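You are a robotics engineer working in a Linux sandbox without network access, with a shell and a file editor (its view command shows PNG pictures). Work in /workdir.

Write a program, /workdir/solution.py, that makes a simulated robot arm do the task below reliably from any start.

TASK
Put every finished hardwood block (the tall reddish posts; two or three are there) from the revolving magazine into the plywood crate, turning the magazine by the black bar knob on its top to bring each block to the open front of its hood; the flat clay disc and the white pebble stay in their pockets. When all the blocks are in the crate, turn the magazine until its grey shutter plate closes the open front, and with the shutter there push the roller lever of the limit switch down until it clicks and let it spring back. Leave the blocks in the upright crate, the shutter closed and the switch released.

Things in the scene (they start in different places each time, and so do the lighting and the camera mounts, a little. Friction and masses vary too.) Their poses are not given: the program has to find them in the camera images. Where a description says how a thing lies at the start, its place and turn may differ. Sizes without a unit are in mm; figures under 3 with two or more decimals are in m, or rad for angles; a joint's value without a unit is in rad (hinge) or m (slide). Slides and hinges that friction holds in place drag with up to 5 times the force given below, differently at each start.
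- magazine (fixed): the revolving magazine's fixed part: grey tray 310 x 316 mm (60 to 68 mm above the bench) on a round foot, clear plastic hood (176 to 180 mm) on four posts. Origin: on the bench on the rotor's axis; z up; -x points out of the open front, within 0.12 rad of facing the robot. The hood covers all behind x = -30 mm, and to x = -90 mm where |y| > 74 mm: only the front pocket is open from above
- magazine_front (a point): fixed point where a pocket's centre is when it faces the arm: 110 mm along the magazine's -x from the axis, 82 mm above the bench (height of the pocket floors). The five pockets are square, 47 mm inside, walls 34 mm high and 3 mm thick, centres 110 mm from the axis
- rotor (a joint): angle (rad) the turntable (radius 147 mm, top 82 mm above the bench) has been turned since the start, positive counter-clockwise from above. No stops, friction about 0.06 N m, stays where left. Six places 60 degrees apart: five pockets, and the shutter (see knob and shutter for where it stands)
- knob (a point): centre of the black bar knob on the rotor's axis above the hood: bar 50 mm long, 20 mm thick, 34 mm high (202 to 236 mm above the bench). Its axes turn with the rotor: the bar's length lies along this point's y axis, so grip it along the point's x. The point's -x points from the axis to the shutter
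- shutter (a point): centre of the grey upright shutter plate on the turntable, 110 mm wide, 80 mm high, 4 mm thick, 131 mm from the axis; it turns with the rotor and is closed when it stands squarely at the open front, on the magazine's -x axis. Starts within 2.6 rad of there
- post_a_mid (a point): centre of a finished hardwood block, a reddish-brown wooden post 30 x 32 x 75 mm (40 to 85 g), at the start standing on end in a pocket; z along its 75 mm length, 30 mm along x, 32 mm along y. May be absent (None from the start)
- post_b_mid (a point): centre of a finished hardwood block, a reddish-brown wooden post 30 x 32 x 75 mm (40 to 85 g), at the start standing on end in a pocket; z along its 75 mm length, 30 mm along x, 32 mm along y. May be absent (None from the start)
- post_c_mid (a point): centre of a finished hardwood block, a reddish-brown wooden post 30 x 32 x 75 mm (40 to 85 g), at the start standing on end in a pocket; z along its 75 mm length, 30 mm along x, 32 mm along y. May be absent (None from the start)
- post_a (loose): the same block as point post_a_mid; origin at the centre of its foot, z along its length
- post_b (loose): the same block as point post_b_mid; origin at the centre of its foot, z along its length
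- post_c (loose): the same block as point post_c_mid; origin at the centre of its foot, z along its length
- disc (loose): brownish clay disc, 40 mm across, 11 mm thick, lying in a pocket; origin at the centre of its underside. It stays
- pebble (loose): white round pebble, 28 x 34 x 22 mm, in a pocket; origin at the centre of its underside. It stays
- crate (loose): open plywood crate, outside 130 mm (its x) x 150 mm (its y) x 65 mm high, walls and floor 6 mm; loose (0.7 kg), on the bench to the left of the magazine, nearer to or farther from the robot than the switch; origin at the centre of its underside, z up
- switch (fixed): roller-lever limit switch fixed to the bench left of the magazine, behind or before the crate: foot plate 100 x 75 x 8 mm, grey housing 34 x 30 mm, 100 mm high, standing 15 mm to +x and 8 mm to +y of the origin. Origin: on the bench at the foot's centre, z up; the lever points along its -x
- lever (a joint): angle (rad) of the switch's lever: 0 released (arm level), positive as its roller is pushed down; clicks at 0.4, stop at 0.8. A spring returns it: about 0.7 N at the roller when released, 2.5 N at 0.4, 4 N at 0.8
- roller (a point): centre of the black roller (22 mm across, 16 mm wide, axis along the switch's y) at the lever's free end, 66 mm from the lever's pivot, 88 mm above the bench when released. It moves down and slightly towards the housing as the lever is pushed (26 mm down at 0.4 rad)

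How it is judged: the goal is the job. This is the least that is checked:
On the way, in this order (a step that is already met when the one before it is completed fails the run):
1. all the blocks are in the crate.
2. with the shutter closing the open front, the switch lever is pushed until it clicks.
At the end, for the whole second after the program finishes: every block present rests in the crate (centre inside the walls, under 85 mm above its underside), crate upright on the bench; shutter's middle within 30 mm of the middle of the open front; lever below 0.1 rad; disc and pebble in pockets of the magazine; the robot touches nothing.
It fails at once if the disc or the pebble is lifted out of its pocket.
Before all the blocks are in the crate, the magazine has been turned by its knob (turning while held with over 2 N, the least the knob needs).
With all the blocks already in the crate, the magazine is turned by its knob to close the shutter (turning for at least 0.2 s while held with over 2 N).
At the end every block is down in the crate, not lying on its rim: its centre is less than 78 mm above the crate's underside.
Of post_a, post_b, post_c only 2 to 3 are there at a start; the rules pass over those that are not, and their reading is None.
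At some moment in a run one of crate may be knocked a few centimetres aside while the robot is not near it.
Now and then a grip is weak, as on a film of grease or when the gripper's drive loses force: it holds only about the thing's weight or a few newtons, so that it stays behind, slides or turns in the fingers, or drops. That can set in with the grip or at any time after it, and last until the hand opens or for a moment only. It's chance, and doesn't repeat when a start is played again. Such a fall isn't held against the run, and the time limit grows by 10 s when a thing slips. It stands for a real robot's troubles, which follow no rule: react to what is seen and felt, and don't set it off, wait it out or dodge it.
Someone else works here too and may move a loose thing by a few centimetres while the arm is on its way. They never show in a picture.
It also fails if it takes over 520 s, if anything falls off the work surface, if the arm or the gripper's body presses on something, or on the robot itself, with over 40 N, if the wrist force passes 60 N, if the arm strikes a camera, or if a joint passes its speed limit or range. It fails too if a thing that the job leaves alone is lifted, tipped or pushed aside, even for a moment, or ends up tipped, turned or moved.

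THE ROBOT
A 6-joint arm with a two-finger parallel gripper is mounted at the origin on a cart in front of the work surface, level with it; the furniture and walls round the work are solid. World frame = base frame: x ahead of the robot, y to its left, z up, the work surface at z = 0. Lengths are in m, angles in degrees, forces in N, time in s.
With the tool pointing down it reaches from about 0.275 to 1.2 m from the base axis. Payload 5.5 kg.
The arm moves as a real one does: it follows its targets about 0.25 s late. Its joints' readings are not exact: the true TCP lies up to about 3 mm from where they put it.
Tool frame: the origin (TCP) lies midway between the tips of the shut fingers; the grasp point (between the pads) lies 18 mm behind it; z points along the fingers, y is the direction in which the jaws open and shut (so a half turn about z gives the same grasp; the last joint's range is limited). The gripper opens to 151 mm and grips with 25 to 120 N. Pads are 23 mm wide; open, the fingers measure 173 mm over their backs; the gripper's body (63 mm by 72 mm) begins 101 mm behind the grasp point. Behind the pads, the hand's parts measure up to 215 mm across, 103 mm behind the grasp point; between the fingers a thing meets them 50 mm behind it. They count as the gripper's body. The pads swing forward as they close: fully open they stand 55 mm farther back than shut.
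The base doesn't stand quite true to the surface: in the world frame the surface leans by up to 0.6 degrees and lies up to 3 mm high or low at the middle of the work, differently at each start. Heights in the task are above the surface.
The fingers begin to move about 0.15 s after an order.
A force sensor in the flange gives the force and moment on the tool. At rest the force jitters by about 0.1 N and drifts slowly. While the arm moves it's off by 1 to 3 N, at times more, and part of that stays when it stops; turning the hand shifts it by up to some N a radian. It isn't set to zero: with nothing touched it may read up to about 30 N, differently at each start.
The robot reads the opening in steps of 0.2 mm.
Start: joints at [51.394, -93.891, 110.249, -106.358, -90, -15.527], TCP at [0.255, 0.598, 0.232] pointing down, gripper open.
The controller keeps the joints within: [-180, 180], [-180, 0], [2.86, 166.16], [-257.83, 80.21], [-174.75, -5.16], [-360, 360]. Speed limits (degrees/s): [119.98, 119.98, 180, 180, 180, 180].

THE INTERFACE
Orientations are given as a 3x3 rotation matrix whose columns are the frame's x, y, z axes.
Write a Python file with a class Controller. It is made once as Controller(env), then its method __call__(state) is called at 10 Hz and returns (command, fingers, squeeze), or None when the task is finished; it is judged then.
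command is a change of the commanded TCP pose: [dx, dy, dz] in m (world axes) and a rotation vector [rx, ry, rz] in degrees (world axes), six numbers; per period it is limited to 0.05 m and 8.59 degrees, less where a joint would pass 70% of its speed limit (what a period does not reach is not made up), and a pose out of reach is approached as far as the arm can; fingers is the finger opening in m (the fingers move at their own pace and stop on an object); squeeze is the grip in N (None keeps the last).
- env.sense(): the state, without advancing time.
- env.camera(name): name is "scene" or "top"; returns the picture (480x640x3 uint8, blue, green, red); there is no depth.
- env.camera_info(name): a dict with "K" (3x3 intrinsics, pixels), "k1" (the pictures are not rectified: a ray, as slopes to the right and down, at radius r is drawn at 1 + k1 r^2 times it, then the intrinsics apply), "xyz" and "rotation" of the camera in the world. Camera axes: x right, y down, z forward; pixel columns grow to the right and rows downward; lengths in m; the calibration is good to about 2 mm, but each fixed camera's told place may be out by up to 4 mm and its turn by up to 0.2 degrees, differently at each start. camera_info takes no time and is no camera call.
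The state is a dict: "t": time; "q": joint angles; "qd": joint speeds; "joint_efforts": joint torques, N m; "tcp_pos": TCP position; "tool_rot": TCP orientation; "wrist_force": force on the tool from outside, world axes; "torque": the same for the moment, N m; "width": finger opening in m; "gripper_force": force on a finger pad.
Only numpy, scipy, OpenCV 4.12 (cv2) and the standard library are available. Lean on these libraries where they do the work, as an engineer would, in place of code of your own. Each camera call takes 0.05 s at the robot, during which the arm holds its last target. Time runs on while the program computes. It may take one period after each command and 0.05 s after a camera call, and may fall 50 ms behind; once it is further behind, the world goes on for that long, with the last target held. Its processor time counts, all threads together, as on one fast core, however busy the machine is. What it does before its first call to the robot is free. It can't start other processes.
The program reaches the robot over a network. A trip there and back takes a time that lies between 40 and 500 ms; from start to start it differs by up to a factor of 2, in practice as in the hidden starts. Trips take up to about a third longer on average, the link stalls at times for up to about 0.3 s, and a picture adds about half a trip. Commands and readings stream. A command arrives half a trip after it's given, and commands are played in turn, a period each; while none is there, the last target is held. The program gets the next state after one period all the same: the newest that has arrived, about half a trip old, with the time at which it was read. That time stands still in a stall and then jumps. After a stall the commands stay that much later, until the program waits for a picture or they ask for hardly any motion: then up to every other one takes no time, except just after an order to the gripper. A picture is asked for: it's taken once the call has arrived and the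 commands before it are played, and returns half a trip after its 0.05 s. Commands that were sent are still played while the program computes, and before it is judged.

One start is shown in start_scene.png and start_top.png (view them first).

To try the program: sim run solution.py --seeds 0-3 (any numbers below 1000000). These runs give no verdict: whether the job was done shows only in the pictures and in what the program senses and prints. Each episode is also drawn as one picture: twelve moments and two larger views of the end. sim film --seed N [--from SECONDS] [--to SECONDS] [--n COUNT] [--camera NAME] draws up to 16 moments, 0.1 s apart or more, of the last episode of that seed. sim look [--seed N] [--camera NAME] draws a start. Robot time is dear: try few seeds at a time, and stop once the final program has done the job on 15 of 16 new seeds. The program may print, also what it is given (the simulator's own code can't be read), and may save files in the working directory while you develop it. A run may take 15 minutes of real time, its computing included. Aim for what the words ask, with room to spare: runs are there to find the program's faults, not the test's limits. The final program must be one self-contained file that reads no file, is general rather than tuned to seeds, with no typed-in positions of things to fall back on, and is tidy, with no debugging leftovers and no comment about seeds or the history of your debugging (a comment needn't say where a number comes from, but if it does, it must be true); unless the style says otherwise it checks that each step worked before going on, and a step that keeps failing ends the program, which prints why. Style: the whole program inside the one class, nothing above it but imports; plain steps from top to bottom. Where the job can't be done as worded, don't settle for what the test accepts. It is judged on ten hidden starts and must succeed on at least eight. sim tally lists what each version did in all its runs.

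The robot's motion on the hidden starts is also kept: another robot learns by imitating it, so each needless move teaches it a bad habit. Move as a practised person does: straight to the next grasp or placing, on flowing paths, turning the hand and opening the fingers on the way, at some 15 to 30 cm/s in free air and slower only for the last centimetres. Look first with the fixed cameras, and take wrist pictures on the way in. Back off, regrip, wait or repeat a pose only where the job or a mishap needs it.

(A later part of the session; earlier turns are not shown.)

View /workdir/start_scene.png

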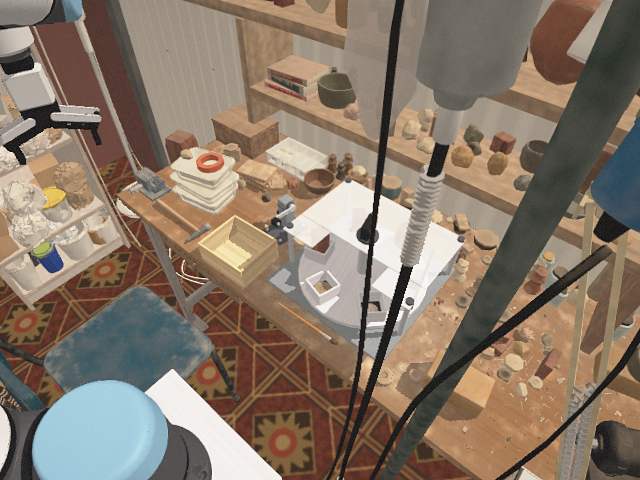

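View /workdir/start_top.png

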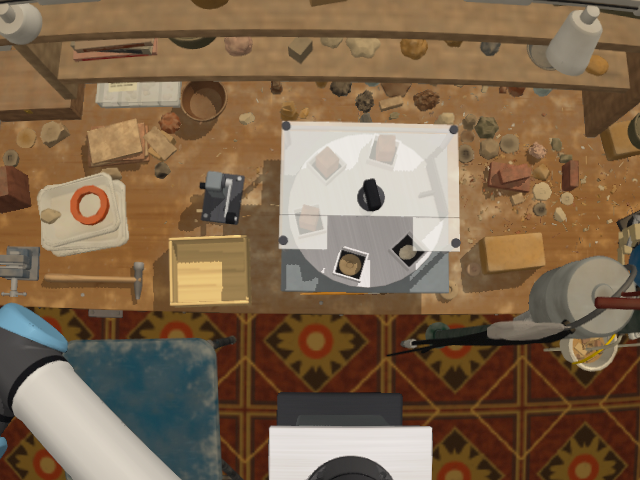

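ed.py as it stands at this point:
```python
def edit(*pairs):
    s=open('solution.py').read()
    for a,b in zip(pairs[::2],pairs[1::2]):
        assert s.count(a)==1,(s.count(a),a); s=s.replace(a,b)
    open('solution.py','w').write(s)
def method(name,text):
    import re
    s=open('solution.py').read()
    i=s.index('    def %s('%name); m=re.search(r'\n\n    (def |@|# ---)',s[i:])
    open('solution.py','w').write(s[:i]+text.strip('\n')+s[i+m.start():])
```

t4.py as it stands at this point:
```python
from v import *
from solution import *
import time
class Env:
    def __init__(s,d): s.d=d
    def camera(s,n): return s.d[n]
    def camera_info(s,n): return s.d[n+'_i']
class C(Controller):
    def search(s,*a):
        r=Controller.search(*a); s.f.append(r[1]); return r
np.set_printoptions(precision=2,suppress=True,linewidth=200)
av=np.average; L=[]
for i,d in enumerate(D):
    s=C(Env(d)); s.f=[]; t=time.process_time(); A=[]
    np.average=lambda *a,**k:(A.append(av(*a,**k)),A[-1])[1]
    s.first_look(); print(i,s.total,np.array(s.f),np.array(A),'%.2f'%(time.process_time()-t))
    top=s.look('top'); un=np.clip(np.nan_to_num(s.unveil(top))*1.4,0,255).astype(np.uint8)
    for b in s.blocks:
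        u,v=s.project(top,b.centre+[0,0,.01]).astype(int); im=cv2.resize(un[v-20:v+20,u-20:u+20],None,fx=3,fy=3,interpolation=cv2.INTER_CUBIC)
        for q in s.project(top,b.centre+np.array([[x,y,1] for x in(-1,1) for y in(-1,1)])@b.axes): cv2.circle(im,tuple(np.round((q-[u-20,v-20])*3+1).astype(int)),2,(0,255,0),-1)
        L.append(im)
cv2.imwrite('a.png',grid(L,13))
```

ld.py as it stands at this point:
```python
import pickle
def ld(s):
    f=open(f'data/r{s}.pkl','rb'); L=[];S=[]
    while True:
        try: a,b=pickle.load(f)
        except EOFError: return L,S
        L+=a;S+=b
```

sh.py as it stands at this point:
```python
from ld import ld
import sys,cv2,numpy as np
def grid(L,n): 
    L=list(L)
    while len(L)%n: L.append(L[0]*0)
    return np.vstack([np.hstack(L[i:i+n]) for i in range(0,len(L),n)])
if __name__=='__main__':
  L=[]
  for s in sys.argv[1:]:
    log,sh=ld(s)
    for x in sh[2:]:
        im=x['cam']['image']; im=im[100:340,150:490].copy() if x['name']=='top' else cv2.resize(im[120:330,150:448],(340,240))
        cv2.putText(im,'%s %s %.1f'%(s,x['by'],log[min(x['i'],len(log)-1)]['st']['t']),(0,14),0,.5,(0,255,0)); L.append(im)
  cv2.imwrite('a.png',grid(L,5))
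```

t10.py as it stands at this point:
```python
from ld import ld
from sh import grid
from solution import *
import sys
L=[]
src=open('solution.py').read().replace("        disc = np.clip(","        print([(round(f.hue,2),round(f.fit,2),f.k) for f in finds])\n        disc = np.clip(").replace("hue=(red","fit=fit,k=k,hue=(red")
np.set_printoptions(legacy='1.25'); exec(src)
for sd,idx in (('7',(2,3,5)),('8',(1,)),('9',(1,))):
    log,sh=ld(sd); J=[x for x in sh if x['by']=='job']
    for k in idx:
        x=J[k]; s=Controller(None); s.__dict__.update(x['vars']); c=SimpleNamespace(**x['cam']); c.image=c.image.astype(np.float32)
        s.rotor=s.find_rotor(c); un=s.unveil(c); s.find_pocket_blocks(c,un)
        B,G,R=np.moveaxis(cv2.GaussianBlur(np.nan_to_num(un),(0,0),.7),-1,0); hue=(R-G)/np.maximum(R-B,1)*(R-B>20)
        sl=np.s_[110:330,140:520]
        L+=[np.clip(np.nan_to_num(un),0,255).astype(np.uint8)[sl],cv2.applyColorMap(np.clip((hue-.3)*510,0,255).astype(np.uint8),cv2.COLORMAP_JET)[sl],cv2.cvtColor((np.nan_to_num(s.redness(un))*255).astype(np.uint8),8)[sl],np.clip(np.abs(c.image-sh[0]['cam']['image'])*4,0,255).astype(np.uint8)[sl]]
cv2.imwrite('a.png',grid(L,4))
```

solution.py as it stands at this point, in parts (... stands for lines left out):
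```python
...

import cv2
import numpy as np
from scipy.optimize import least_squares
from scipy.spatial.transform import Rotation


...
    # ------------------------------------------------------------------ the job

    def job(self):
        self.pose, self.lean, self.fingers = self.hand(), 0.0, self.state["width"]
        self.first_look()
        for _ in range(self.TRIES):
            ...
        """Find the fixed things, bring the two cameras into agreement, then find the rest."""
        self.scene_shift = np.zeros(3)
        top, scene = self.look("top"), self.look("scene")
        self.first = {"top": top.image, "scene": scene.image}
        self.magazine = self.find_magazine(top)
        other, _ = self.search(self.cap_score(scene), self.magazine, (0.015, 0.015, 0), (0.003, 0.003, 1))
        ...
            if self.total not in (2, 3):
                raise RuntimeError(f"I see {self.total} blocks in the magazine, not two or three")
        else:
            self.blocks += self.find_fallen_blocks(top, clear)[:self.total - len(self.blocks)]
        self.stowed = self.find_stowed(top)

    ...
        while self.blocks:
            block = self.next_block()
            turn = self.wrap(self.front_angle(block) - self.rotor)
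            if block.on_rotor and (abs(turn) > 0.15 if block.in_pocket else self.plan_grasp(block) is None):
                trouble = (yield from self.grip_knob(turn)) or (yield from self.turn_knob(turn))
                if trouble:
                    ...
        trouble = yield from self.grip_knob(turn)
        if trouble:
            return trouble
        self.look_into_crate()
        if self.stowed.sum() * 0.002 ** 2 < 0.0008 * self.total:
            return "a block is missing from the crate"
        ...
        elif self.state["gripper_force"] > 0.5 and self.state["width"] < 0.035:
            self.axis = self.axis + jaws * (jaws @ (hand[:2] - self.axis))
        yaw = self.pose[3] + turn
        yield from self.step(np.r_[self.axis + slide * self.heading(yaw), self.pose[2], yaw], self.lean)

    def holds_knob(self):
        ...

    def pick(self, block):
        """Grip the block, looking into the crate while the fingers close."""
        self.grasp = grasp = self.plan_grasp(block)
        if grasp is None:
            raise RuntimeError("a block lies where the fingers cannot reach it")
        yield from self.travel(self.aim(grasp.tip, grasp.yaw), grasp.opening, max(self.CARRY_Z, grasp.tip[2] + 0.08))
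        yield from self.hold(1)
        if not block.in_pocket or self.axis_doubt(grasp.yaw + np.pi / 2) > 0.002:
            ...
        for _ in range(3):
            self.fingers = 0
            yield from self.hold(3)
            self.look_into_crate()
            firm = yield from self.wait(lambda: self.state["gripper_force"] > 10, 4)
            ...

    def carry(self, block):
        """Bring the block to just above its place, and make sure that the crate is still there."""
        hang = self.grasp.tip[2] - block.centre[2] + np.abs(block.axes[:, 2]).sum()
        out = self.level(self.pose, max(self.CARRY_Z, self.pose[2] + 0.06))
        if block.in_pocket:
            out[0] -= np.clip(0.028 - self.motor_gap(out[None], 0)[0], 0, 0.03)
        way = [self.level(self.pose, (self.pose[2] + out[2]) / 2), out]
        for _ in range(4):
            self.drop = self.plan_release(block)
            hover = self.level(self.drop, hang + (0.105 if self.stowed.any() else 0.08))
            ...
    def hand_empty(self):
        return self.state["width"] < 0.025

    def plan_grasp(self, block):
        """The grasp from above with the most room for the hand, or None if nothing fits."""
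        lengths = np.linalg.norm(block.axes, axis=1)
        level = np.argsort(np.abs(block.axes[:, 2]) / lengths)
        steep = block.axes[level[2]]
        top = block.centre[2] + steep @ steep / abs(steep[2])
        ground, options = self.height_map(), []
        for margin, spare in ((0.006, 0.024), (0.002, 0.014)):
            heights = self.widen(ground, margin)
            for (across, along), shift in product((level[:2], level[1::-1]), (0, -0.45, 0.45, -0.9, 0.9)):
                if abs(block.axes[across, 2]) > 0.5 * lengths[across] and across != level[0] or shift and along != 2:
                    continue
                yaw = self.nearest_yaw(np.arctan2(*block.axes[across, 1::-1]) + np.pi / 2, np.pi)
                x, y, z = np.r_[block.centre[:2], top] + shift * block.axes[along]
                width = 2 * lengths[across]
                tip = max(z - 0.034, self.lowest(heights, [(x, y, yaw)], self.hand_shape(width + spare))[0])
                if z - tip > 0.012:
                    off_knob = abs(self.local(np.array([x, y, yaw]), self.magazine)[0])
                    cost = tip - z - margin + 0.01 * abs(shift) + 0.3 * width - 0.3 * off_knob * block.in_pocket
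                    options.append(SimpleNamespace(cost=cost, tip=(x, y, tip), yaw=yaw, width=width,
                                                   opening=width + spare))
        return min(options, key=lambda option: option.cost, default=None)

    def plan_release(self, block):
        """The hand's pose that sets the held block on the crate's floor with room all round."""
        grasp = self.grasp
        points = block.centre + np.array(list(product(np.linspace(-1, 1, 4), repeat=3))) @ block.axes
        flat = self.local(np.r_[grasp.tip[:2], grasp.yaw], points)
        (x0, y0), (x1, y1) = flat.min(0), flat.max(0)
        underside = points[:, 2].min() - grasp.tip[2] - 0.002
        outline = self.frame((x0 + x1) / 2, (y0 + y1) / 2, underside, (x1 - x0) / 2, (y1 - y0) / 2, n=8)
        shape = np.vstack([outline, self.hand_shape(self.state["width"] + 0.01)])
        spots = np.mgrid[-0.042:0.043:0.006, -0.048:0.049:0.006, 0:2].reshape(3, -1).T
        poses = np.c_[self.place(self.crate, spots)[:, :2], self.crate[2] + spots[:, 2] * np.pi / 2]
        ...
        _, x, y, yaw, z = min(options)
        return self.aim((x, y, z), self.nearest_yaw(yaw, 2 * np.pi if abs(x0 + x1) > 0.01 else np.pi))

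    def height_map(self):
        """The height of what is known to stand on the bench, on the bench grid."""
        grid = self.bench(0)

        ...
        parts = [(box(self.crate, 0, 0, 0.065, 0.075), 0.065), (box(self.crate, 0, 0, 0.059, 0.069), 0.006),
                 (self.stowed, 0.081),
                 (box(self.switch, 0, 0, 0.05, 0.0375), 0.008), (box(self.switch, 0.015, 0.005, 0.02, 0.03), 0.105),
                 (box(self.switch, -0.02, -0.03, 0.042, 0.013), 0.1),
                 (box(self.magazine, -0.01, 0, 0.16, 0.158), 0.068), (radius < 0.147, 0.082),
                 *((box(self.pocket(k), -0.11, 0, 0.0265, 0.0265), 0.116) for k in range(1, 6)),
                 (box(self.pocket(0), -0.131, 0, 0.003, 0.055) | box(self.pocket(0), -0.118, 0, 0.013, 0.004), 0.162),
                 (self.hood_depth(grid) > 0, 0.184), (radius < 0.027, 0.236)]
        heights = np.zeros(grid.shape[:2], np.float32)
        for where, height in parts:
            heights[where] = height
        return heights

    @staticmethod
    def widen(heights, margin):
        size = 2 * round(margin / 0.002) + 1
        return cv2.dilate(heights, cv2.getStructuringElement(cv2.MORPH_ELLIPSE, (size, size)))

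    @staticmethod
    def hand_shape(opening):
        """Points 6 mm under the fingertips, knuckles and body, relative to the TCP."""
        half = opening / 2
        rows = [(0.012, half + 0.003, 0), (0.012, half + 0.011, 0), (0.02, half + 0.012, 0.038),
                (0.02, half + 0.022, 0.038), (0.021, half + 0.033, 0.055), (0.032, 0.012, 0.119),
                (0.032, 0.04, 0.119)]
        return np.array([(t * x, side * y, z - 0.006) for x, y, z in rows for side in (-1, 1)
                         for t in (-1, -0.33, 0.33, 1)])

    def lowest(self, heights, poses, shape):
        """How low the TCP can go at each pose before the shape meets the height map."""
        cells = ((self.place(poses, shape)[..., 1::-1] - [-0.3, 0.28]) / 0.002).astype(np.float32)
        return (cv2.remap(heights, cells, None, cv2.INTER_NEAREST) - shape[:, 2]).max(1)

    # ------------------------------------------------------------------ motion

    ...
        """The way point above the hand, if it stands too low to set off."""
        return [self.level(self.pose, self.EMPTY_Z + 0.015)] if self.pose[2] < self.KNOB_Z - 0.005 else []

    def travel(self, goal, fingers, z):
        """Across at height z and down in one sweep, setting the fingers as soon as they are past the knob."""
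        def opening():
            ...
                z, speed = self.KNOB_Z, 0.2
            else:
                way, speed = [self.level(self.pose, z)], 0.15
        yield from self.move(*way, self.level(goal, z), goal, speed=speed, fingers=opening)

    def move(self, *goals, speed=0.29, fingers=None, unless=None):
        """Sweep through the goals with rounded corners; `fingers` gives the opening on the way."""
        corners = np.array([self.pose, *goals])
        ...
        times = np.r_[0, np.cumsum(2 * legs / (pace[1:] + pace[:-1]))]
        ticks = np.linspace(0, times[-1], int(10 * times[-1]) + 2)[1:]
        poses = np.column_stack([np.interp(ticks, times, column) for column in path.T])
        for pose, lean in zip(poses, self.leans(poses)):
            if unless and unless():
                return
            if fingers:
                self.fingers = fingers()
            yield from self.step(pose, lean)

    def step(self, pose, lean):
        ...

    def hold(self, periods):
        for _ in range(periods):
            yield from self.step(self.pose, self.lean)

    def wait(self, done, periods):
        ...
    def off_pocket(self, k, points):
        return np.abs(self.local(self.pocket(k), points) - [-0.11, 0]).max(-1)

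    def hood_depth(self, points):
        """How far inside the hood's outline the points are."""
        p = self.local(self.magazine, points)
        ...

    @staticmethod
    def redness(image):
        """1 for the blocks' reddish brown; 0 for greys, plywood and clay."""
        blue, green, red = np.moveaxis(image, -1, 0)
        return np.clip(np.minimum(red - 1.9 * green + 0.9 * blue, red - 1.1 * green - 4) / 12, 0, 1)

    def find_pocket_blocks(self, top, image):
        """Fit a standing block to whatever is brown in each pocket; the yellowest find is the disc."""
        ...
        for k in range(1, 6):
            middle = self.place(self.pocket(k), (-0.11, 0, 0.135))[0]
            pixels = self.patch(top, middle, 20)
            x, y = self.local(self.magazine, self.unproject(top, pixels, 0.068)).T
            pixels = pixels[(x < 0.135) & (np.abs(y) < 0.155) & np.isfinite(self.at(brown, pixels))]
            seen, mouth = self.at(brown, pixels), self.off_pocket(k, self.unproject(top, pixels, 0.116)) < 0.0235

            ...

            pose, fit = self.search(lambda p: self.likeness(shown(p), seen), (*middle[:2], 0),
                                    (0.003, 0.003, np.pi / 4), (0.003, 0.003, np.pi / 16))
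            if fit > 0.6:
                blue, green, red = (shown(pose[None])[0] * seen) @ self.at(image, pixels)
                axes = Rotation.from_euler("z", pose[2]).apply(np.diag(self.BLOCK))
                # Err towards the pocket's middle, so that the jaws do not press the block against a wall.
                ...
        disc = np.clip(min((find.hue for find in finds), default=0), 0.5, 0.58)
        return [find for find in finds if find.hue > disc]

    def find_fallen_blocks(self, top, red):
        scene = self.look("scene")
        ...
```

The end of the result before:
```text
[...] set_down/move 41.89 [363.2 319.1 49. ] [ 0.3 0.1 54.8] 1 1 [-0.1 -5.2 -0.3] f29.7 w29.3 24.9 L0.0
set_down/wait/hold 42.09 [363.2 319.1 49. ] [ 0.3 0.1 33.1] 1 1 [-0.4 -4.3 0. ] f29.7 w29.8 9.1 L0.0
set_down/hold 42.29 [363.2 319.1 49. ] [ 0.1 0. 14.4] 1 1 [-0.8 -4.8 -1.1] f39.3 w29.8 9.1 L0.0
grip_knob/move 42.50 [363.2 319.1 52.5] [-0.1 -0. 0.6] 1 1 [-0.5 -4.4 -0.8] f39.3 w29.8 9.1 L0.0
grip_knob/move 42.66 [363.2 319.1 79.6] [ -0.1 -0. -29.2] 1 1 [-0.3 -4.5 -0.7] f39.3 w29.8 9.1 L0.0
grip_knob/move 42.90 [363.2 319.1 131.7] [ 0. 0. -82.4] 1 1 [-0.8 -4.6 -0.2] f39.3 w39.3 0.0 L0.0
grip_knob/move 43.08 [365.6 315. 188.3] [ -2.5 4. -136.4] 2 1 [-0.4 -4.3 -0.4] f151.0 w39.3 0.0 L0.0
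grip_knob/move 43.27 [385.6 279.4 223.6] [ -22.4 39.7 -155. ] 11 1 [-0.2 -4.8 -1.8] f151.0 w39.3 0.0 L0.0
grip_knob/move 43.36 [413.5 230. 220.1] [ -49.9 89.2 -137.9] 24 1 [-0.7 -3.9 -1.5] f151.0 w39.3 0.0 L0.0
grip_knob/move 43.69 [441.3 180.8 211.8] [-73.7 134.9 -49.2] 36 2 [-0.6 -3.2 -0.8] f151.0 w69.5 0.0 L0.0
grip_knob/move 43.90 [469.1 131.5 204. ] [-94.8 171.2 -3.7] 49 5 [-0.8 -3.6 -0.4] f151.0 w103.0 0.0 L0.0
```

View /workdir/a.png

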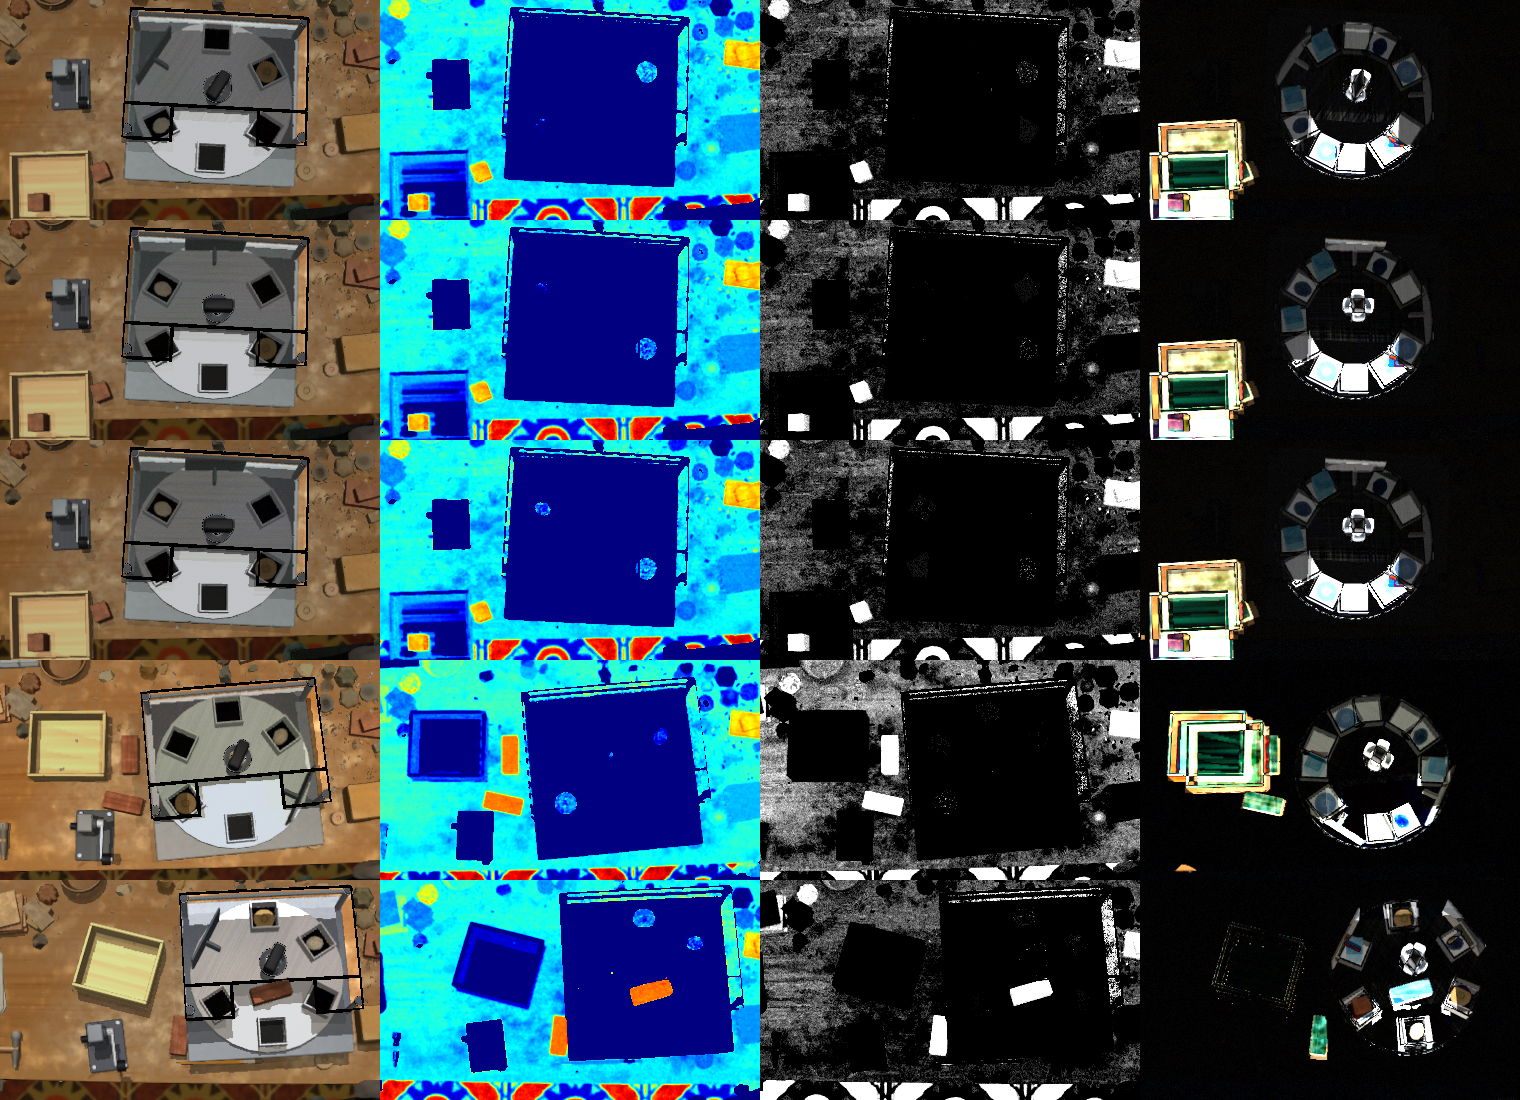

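```bash
cd /workdir; python3 - <<'E'
from ed import *
edit("            if fit > 0.6:\n                blue, green, red = (shown(pose[None])[0] * seen) @","            cover = shown(pose[None])[0]\n            if fit > 0.6 and cover @ seen > 0.5 * cover.sum():\n                blue, green, red = (cover * seen) @",
'''        """1 for the blocks' reddish brown; 0 for greys, plywood and clay."""
        blue, green, red = np.moveaxis(image, -1, 0)
        return np.clip(np.minimum(red - 1.9 * green + 0.9 * blue, red - 1.1 * green - 4) / 12, 0, 1)
''','''        """1 for the blocks' reddish brown; 0 for greys, the bench, plywood and clay."""
        blue, green, red = np.moveaxis(image, -1, 0)
        hue = (red - green) / np.maximum(red - blue, 1)
        return np.clip((hue - 0.52) / 0.08, 0, 1) * np.clip((red - 1.1 * blue - 8) / 10, 0, 1)
''',
'self.first = {"top": top.image, "scene": scene.image}','self.first_picture = top.image',
'''    def height_map(self):
        """The height of what is known to stand on the bench, on the bench grid."""''','''    def height_map(self, storeys=3):
        """The heights of known things on the bench grid, up to a storey: bench, turntable, hood."""''',
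'''0.042, 0.013), 0.1),
                 (box(self.magazine, -0.01, 0, 0.16, 0.158), 0.068), (radius < 0.147, 0.082),
                 *((box(self.pocket(k), -0.11, 0, 0.0265, 0.0265), 0.116) for k in range(1, 6)),
                 (box(self.pocket(0), -0.131, 0, 0.003, 0.055) | box(self.pocket(0), -0.118, 0, 0.013, 0.004), 0.162),
                 (self.hood_depth(grid) > 0, 0.184), (radius < 0.027, 0.236)]
''','''0.042, 0.013), 0.1)]
        if storeys > 1:
            shutter = box(self.pocket(0), -0.131, 0, 0.003, 0.055) | box(self.pocket(0), -0.118, 0, 0.013, 0.004)
            parts += [(self.on_tray(grid), 0.068), (radius < 0.147, 0.082), (shutter, 0.162)]
            parts += [(self.off_pocket(k, grid) < 0.0265, 0.116) for k in range(1, 6)]
        if storeys > 2:
            parts += [(self.hood_depth(grid) > 0, 0.182), (radius < 0.027, 0.236)]
''',
'''    def hood_depth(self''','''    def on_tray(self, points):
        return (np.abs(self.local(self.magazine, points) + [0.018, 0]) < [0.155, 0.157]).all(-1)

    def hood_depth(self''',
'''            x, y = self.local(self.magazine, self.unproject(top, pixels, 0.068)).T
            pixels = pixels[(x < 0.135) & (np.abs(y) < 0.155) & np.isfinite''','''            pixels = pixels[self.on_tray(self.unproject(top, pixels, 0.068)) & np.isfinite''',
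'''        self.pose, self.lean, self.fingers = self.hand(), 0.0, self.state["width"]''','''        self.pose, self.lean, self.pitch, self.fingers = self.hand(), 0.0, 0.0, self.state["width"]''',
"        yield from self.travel(self.aim(grasp.tip, grasp.yaw), grasp.opening, max(self.CARRY_Z, grasp.tip[2] + 0.08))",
"        z = max(self.CARRY_Z, grasp.tip[2] + 0.08)\n        yield from self.travel(self.aim(grasp.tip, grasp.yaw), grasp.opening, z, grasp.pitch)",
"def travel(self, goal, fingers, z):","def travel(self, goal, fingers, z, pitch=0.0):","speed=speed, fingers=opening)","speed=speed, fingers=opening, pitch=pitch)",
"fingers=None, unless=None):","fingers=None, pitch=0.0, unless=None):",
'''        for pose, lean in zip(poses, self.leans(poses)):
''','''        across = np.cumsum(np.linalg.norm(np.diff([self.pose, *poses], axis=0)[:, :2], axis=1) + 1e-6)
        pitches = self.pitch + (pitch - self.pitch) * across / across[-1]
        for target in zip(poses, self.leans(poses), pitches):
''',"self.step(pose, lean)","self.step(*target)","yaw], self.lean)","yaw], self.lean, 0.0)","self.step(self.pose, self.lean)","self.step(self.pose, self.lean, self.pitch)",
"        hang = self.grasp.tip[2] - block.centre[2] + np.abs(block.axes[:, 2]).sum()\n","        hang = -self.held_corners(block)[:, 2].min()\n",
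"        way = [self.level(self.pose, (self.pose[2] + out[2]) / 2), out]\n","""        out[:2] += 0.07 * self.pitch * self.heading(self.pose[3])  # a pitched hand draws the block out of its nook
        way = [self.level(out, self.pose[2] + 0.015 + 0.4 * self.pose[2]) if self.pitch else
               self.level(self.pose, (self.pose[2] + out[2]) / 2), out]
""",
'''        grasp = self.grasp
        points = block.centre + np.array(list(product(np.linspace(-1, 1, 4), repeat=3))) @ block.axes
        flat = self.local(np.r_[grasp.tip[:2], grasp.yaw], points)
        (x0, y0), (x1, y1) = flat.min(0), flat.max(0)
        underside = points[:, 2].min() - grasp.tip[2] - 0.002
        outline = self.frame((x0 + x1) / 2, (y0 + y1) / 2, underside, (x1 - x0) / 2, (y1 - y0) / 2, n=8)
''','''        corners = self.held_corners(block)
        (x0, y0, z0), (x1, y1, _) = corners.min(0), corners.max(0)
        outline = self.frame((x0 + x1) / 2, (y0 + y1) / 2, z0 - 0.002, (x1 - x0) / 2, (y1 - y0) / 2, n=8)
''',
'''    def plan_release(self''','''    def held_corners(self, block):
        """The block's corners relative to the hand that holds it."""
        place, turn = self.tool(np.r_[self.grasp.tip, self.grasp.yaw], 0, self.grasp.pitch)
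        return turn.inv().apply(block.centre + np.array(list(product((-1, 1), repeat=3))) @ block.axes - place)

    def plan_release(self''',
'''    @staticmethod
    def hand_shape(opening):''','''    def hand_shape(self, opening, pitch=0.0):''',
'''        return np.array([(t * x, side * y, z - 0.006) for x, y, z in rows for side in (-1, 1)
                         for t in (-1, -0.33, 0.33, 1)])
''','''        points = [(t * x, side * y, z - 0.006) for x, y, z in rows for side in (-1, 1) for t in (-1, -0.33, 0.33, 1)]
        place, turn = self.tool(np.zeros(4), 0, pitch)
        return place + turn.apply(points)
''',"(0.032, 0.04, 0.119)]","(0.032, 0.04, 0.119), (0.036, 0.015, 0.15), (0.036, 0.045, 0.15)]",
'''        cells = ((self.place(poses, shape)[..., 1::-1] - [-0.3, 0.28]) / 0.002).astype(np.float32)
        return (cv2.remap(heights, cells, None, cv2.INTER_NEAREST) - shape[:, 2]).max(1)
''','''        return (self.heights_at(heights, self.place(poses, shape)) - shape[:, 2]).max(1)

    @staticmethod
    def heights_at(heights, points):
        return cv2.remap(heights, np.float32((points[..., 1::-1] - [-0.3, 0.28]) / 0.002), None, cv2.INTER_NEAREST)
''',"from scipy.optimize import least_squares\n","")
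method('tool','''
    def tool(self, pose, lean, pitch):
        """The TCP's place and turn when the hand leans, and pitches about the jaws' axis, round its pads."""
        turn = (Rotation.from_rotvec(lean * np.cross([0, 0, 1], self.LEAN_TO))
                * Rotation.from_euler("ZY", [pose[3], pitch]))
        return pose[:3] + [0, 0, 0.02] - turn.apply([0, 0, 0.02]), turn
''')
method('step','''
    def step(self, pose, lean, pitch):
        old_place, old_turn = self.tool(self.pose, self.lean, self.pitch)
        place, turn = self.tool(pose, lean, pitch)
        self.pose, self.lean, self.pitch = pose, lean, pitch
        command = np.r_[place - old_place, (turn * old_turn.inv()).as_rotvec(degrees=True)]
        yield command, float(self.fingers), self.SQUEEZE
''')
method('plan_grasp','''
    def plan_grasp(self, block):
        """The grasp from above with the most room for the hand, or None if nothing fits."""
        flattest, middle, steep = sorted(block.axes, key=lambda axis: abs(axis[2]) / np.linalg.norm(axis))
        top = np.r_[block.centre[:2], block.centre[2] + steep @ steep / abs(steep[2])]
        sides = [(flattest, middle), (middle, flattest)][:2 if abs(middle[2]) < 0.01 else 1]
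        ground, options = self.height_map(), []
        for margin, spare in ((0.006, 0.024), (0.002, 0.014)):
            heights = self.widen(ground, margin)
            tricks = [(0, 0)] if block.in_pocket else product((0, -0.4, 0.4, -0.8, 0.8), (0, -0.35, 0.35))
            for (across, along), (shift, pitch) in product(sides, tricks):
                yaw = self.nearest_yaw(np.arctan2(across[1], across[0]) + np.pi / 2, np.pi)
                x, y, z = top + shift * along
                pose, width = np.array([x, y, yaw]), 2 * np.linalg.norm(across)
                tip = max(z - 0.034, self.lowest(heights, pose[None], self.hand_shape(width + spare, pitch))[0])
                cost = tip - z - margin + 0.01 * abs(shift) + 0.02 * abs(pitch) + 0.2 * width
                if block.in_pocket:  # jaws that point past the knob can narrow on the way from it
                    cost -= 0.3 * abs(self.local(pose, self.magazine)[0])
                if z - tip > 0.012:
                    options.append(SimpleNamespace(cost=cost, tip=(x, y, tip), yaw=yaw, pitch=pitch, width=width,
                                                   opening=width + spare))
        return min(options, key=lambda option: option.cost, default=None)
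''')
method('find_fallen_blocks','''
    def find_fallen_blocks(self, top, image):
        """Fit a block to each new reddish patch that is neither standing in a pocket nor down in the crate."""
        red = np.nan_to_num(self.redness(image), nan=0.4)
        pixels = np.argwhere(cv2.blur(red, (5, 5)).T > 0.5)
        fresh = (self.on_tray(self.unproject(top, pixels, 0.068))
                 | (np.abs(self.at(top.image - self.first_picture, pixels)).max(1) > 12))
        at_rim = self.unproject(top, pixels, 0.07)
        fresh &= (np.abs(self.local(self.crate, at_rim)) > [0.062, 0.072]).any(1)
        fresh &= at_rim[:, 0] > self.magazine[0] - 0.22
        for block in self.blocks:
            fresh &= self.silhouette(top, pixels, block.centre[None], 1.2 * block.axes[None])[0] == 0
        mask = np.zeros(red.shape, np.uint8)
        mask[pixels[fresh, 1], pixels[fresh, 0]] = 1
        mask = cv2.dilate(cv2.erode(mask, np.ones((5, 5))), np.ones((9, 9)))
        _, _, stats, middles = cv2.connectedComponentsWithStats(mask)
        finds = [self.fit_fallen_block(top, red, middle) for middle in middles[1:][stats[1:, cv2.CC_STAT_AREA] > 250]]
        return sorted((find for find in finds if find.fit > 0.6), key=lambda find: -find.fit)

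    def fit_fallen_block(self, top, red, pixel):
        """Try the block lying and standing on each storey that could carry it."""
        over_hood = self.unproject(top, pixel, 0.195)
        on_hood = self.hood_depth(over_hood)[0] > 0 and self.redness(self.at(top.image, np.intp([pixel])))[0] > 0.5
        finds = []
        for storey, z in [(3, 0.195)] if on_hood else [(1, 0.025), (2, 0.1)]:
            guess, heights = self.unproject(top, pixel, z)[0], self.height_map(storey)
            pixels = self.patch(top, guess, 30)[::2]
            in_view = ~self.on_tray(self.unproject(top, pixels, 0.066)) | (storey > 1)
            for lying in (True, False):
                def score(poses):
                    shown = in_view * self.silhouette(top, pixels, *self.at_rest(heights, poses, lying))
                    return self.likeness(shown, self.at(red, pixels))

                pose, fit = self.search(score, (*guess[:2], 0), (0.014, 0.014, np.pi / 2), (0.007, 0.007, np.pi / 12))
                (centre,), (axes,) = self.at_rest(heights, pose[None], lying)
                on_rotor = storey == 2 and np.linalg.norm(centre[:2] - self.magazine[:2]) < 0.125
                finds.append(SimpleNamespace(centre=centre, axes=axes, in_pocket=False, on_rotor=on_rotor, fit=fit))
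        return max(finds, key=lambda find: find.fit)

    def at_rest(self, heights, poses, lying):
        """Centres and half axes of blocks that stand, or lie or lean with their length along the yaw."""
        along, slopes = np.linspace(-0.03, 0.03, 21), np.linspace(-0.9, 0.9, 19)
        ground = self.heights_at(heights, self.place(poses, np.outer(along, [1, 0, 0])))
        if lying:
            z = (ground[:, None] - np.outer(np.tan(slopes), along)).max(2) + self.BLOCK[0] / np.cos(slopes)
            z, slope = z.min(1), slopes[z.argmin(1)]
        else:
            z, slope = np.median(ground[:, 6:15], 1) + self.BLOCK[2], np.full(len(poses), np.pi / 2)
        turns = Rotation.from_euler("ZY", np.c_[poses[:, 2], np.pi / 2 - slope]).as_matrix()
        return np.c_[poses[:, :2], z], (turns * self.BLOCK).transpose(0, 2, 1)
''')
E
OMP_NUM_THREADS=1 OPENBLAS_NUM_THREADS=1 python3 t4.py | awk '{printf "%s:%s ",$1,$2}'; cp a.png b.png
cat > t10.py <<'E'
from ld import ld
from sh import grid
from solution import *
import sys,time
L=[]
np.set_printoptions(precision=3,suppress=True,linewidth=200,legacy='1.25')
for sd in sys.argv[1:]:
    log,sh=ld(sd); J=[x for x in sh if x['by']=='job'][:4]; A=[]
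    for x in sh:
        if x['by']=='look_into_crate':
            s=Controller(None); s.__dict__.update(x['vars']); c=SimpleNamespace(**x['cam']); c.image=c.image.astype(np.float32); s.crate=s.find_crate(c); A.append(s.find_stowed(c).sum()*4)
    print(sd,'areas',A)
    for x in J:
        s=Controller(None); s.__dict__.update(x['vars']); c=SimpleNamespace(**x['cam']); c.image=c.image.astype(np.float32); s.first_picture=sh[0]['cam']['image'].astype(np.float32)
        t=time.process_time()
        try: s.survey(c)
        except RuntimeError as e: print(e)
        im=cv2.resize(x['cam']['image'],None,fx=2,fy=2)
        for b in s.blocks:
            P=s.project(c,b.centre+np.array(list(product((-1,1),repeat=3)))@b.axes); cv2.polylines(im,[cv2.convexHull(np.int32(P*2+1))],True,(0,255,0))
            if not b.in_pocket:
                g=s.plan_grasp(b); print('  ',b.centre,b.axes[2],'%.2f'%b.fit,b.on_rotor,g and np.r_[g.tip,g.yaw,g.pitch,g.opening],'%.2f'%(time.process_time()-t))
        L.append(im[260:660,260:860])
if L: cv2.imwrite('a.png',grid(L,3))
E
echo; python3 t10.py 2 3 5 25 7 8 9
```

View /workdir/a.png

```text
0:2 1:2 2:2 3:3 4:2 5:3 6:2 7:3 8:2 9:2 10:3 11:2 12:2 13:3 14:2 15:2 16:2 17:2 18:2 19:2 20:3 21:2 22:3 23:2 24:3 25:3 26:2 27:3 28:3 29:2 30:2 31:3 32:3 33:3 34:2 35:2 36:3 37:2 38:3 39:2 
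2 areas [0, 1360, 2792]
3 areas [0, 1388, 2688, 3924]
5 areas [0, 1324, 1324, 2724, 3988]
   [0.341 0.713 0.015] [ 0.028 -0.025  0.   ] 0.72 False [0.341 0.713 0.006 2.422 0.    0.055] 0.61
25 areas [0, 1332, 2632, 3896]
7 areas [0, 0, 0, 1088, 1084, 1080, 1080, 1084]
   [0.424 0.203 0.037] [ 0.    -0.     0.037] 0.86 False [0.428 0.192 0.041 1.931 0.    0.055] 0.62
   [0.424 0.203 0.037] [ 0.    -0.     0.037] 0.87 False [ 0.424  0.203  0.041 -1.211 -0.35   0.055] 0.76
8 areas [0, 0, 0, 0, 0, 0, 0]
   [0.5   0.18  0.015] [0.01  0.036 0.   ] 0.98 False None 0.82
   [0.595 0.166 0.015] [0.037 0.    0.   ] 0.97 False [ 0.595  0.172  0.006 -4.712  0.     0.089] 1.33
   [0.5   0.181 0.015] [0.009 0.037 0.   ] 0.95 False None 1.49
   [0.595 0.166 0.015] [0.037 0.    0.   ] 0.96 False [ 0.595  0.172  0.006 -4.712  0.     0.089] 1.20
   [0.499 0.181 0.015] [0.009 0.037 0.   ] 0.95 False None 1.35
   [0.595 0.166 0.015] [0.037 0.    0.   ] 0.97 False [ 0.595  0.172  0.006 -4.712  0.     0.089] 1.20
   [0.499 0.181 0.015] [0.009 0.037 0.   ] 0.95 False None 1.36
9 areas [0, 0, 0, 0, 0, 0, 0]
   [0.469 0.096 0.015] [ 0.037 -0.004  0.   ] 0.97 False None 0.84
   [0.469 0.096 0.015] [ 0.037 -0.004  0.   ] 0.97 False None 1.35
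   [ 0.543 -0.075  0.098] [ 0.011 -0.036  0.   ] 0.96 True None 1.51
   [0.469 0.096 0.015] [ 0.037 -0.004  0.   ] 0.97 False None 1.25
   [ 0.543 -0.075  0.098] [ 0.011 -0.036  0.   ] 0.96 True None 1.41
   [0.469 0.096 0.015] [ 0.037 -0.004  0.   ] 0.97 False None 1.19
   [ 0.543 -0.076  0.098] [ 0.011 -0.036  0.   ] 0.96 True None 1.35
```

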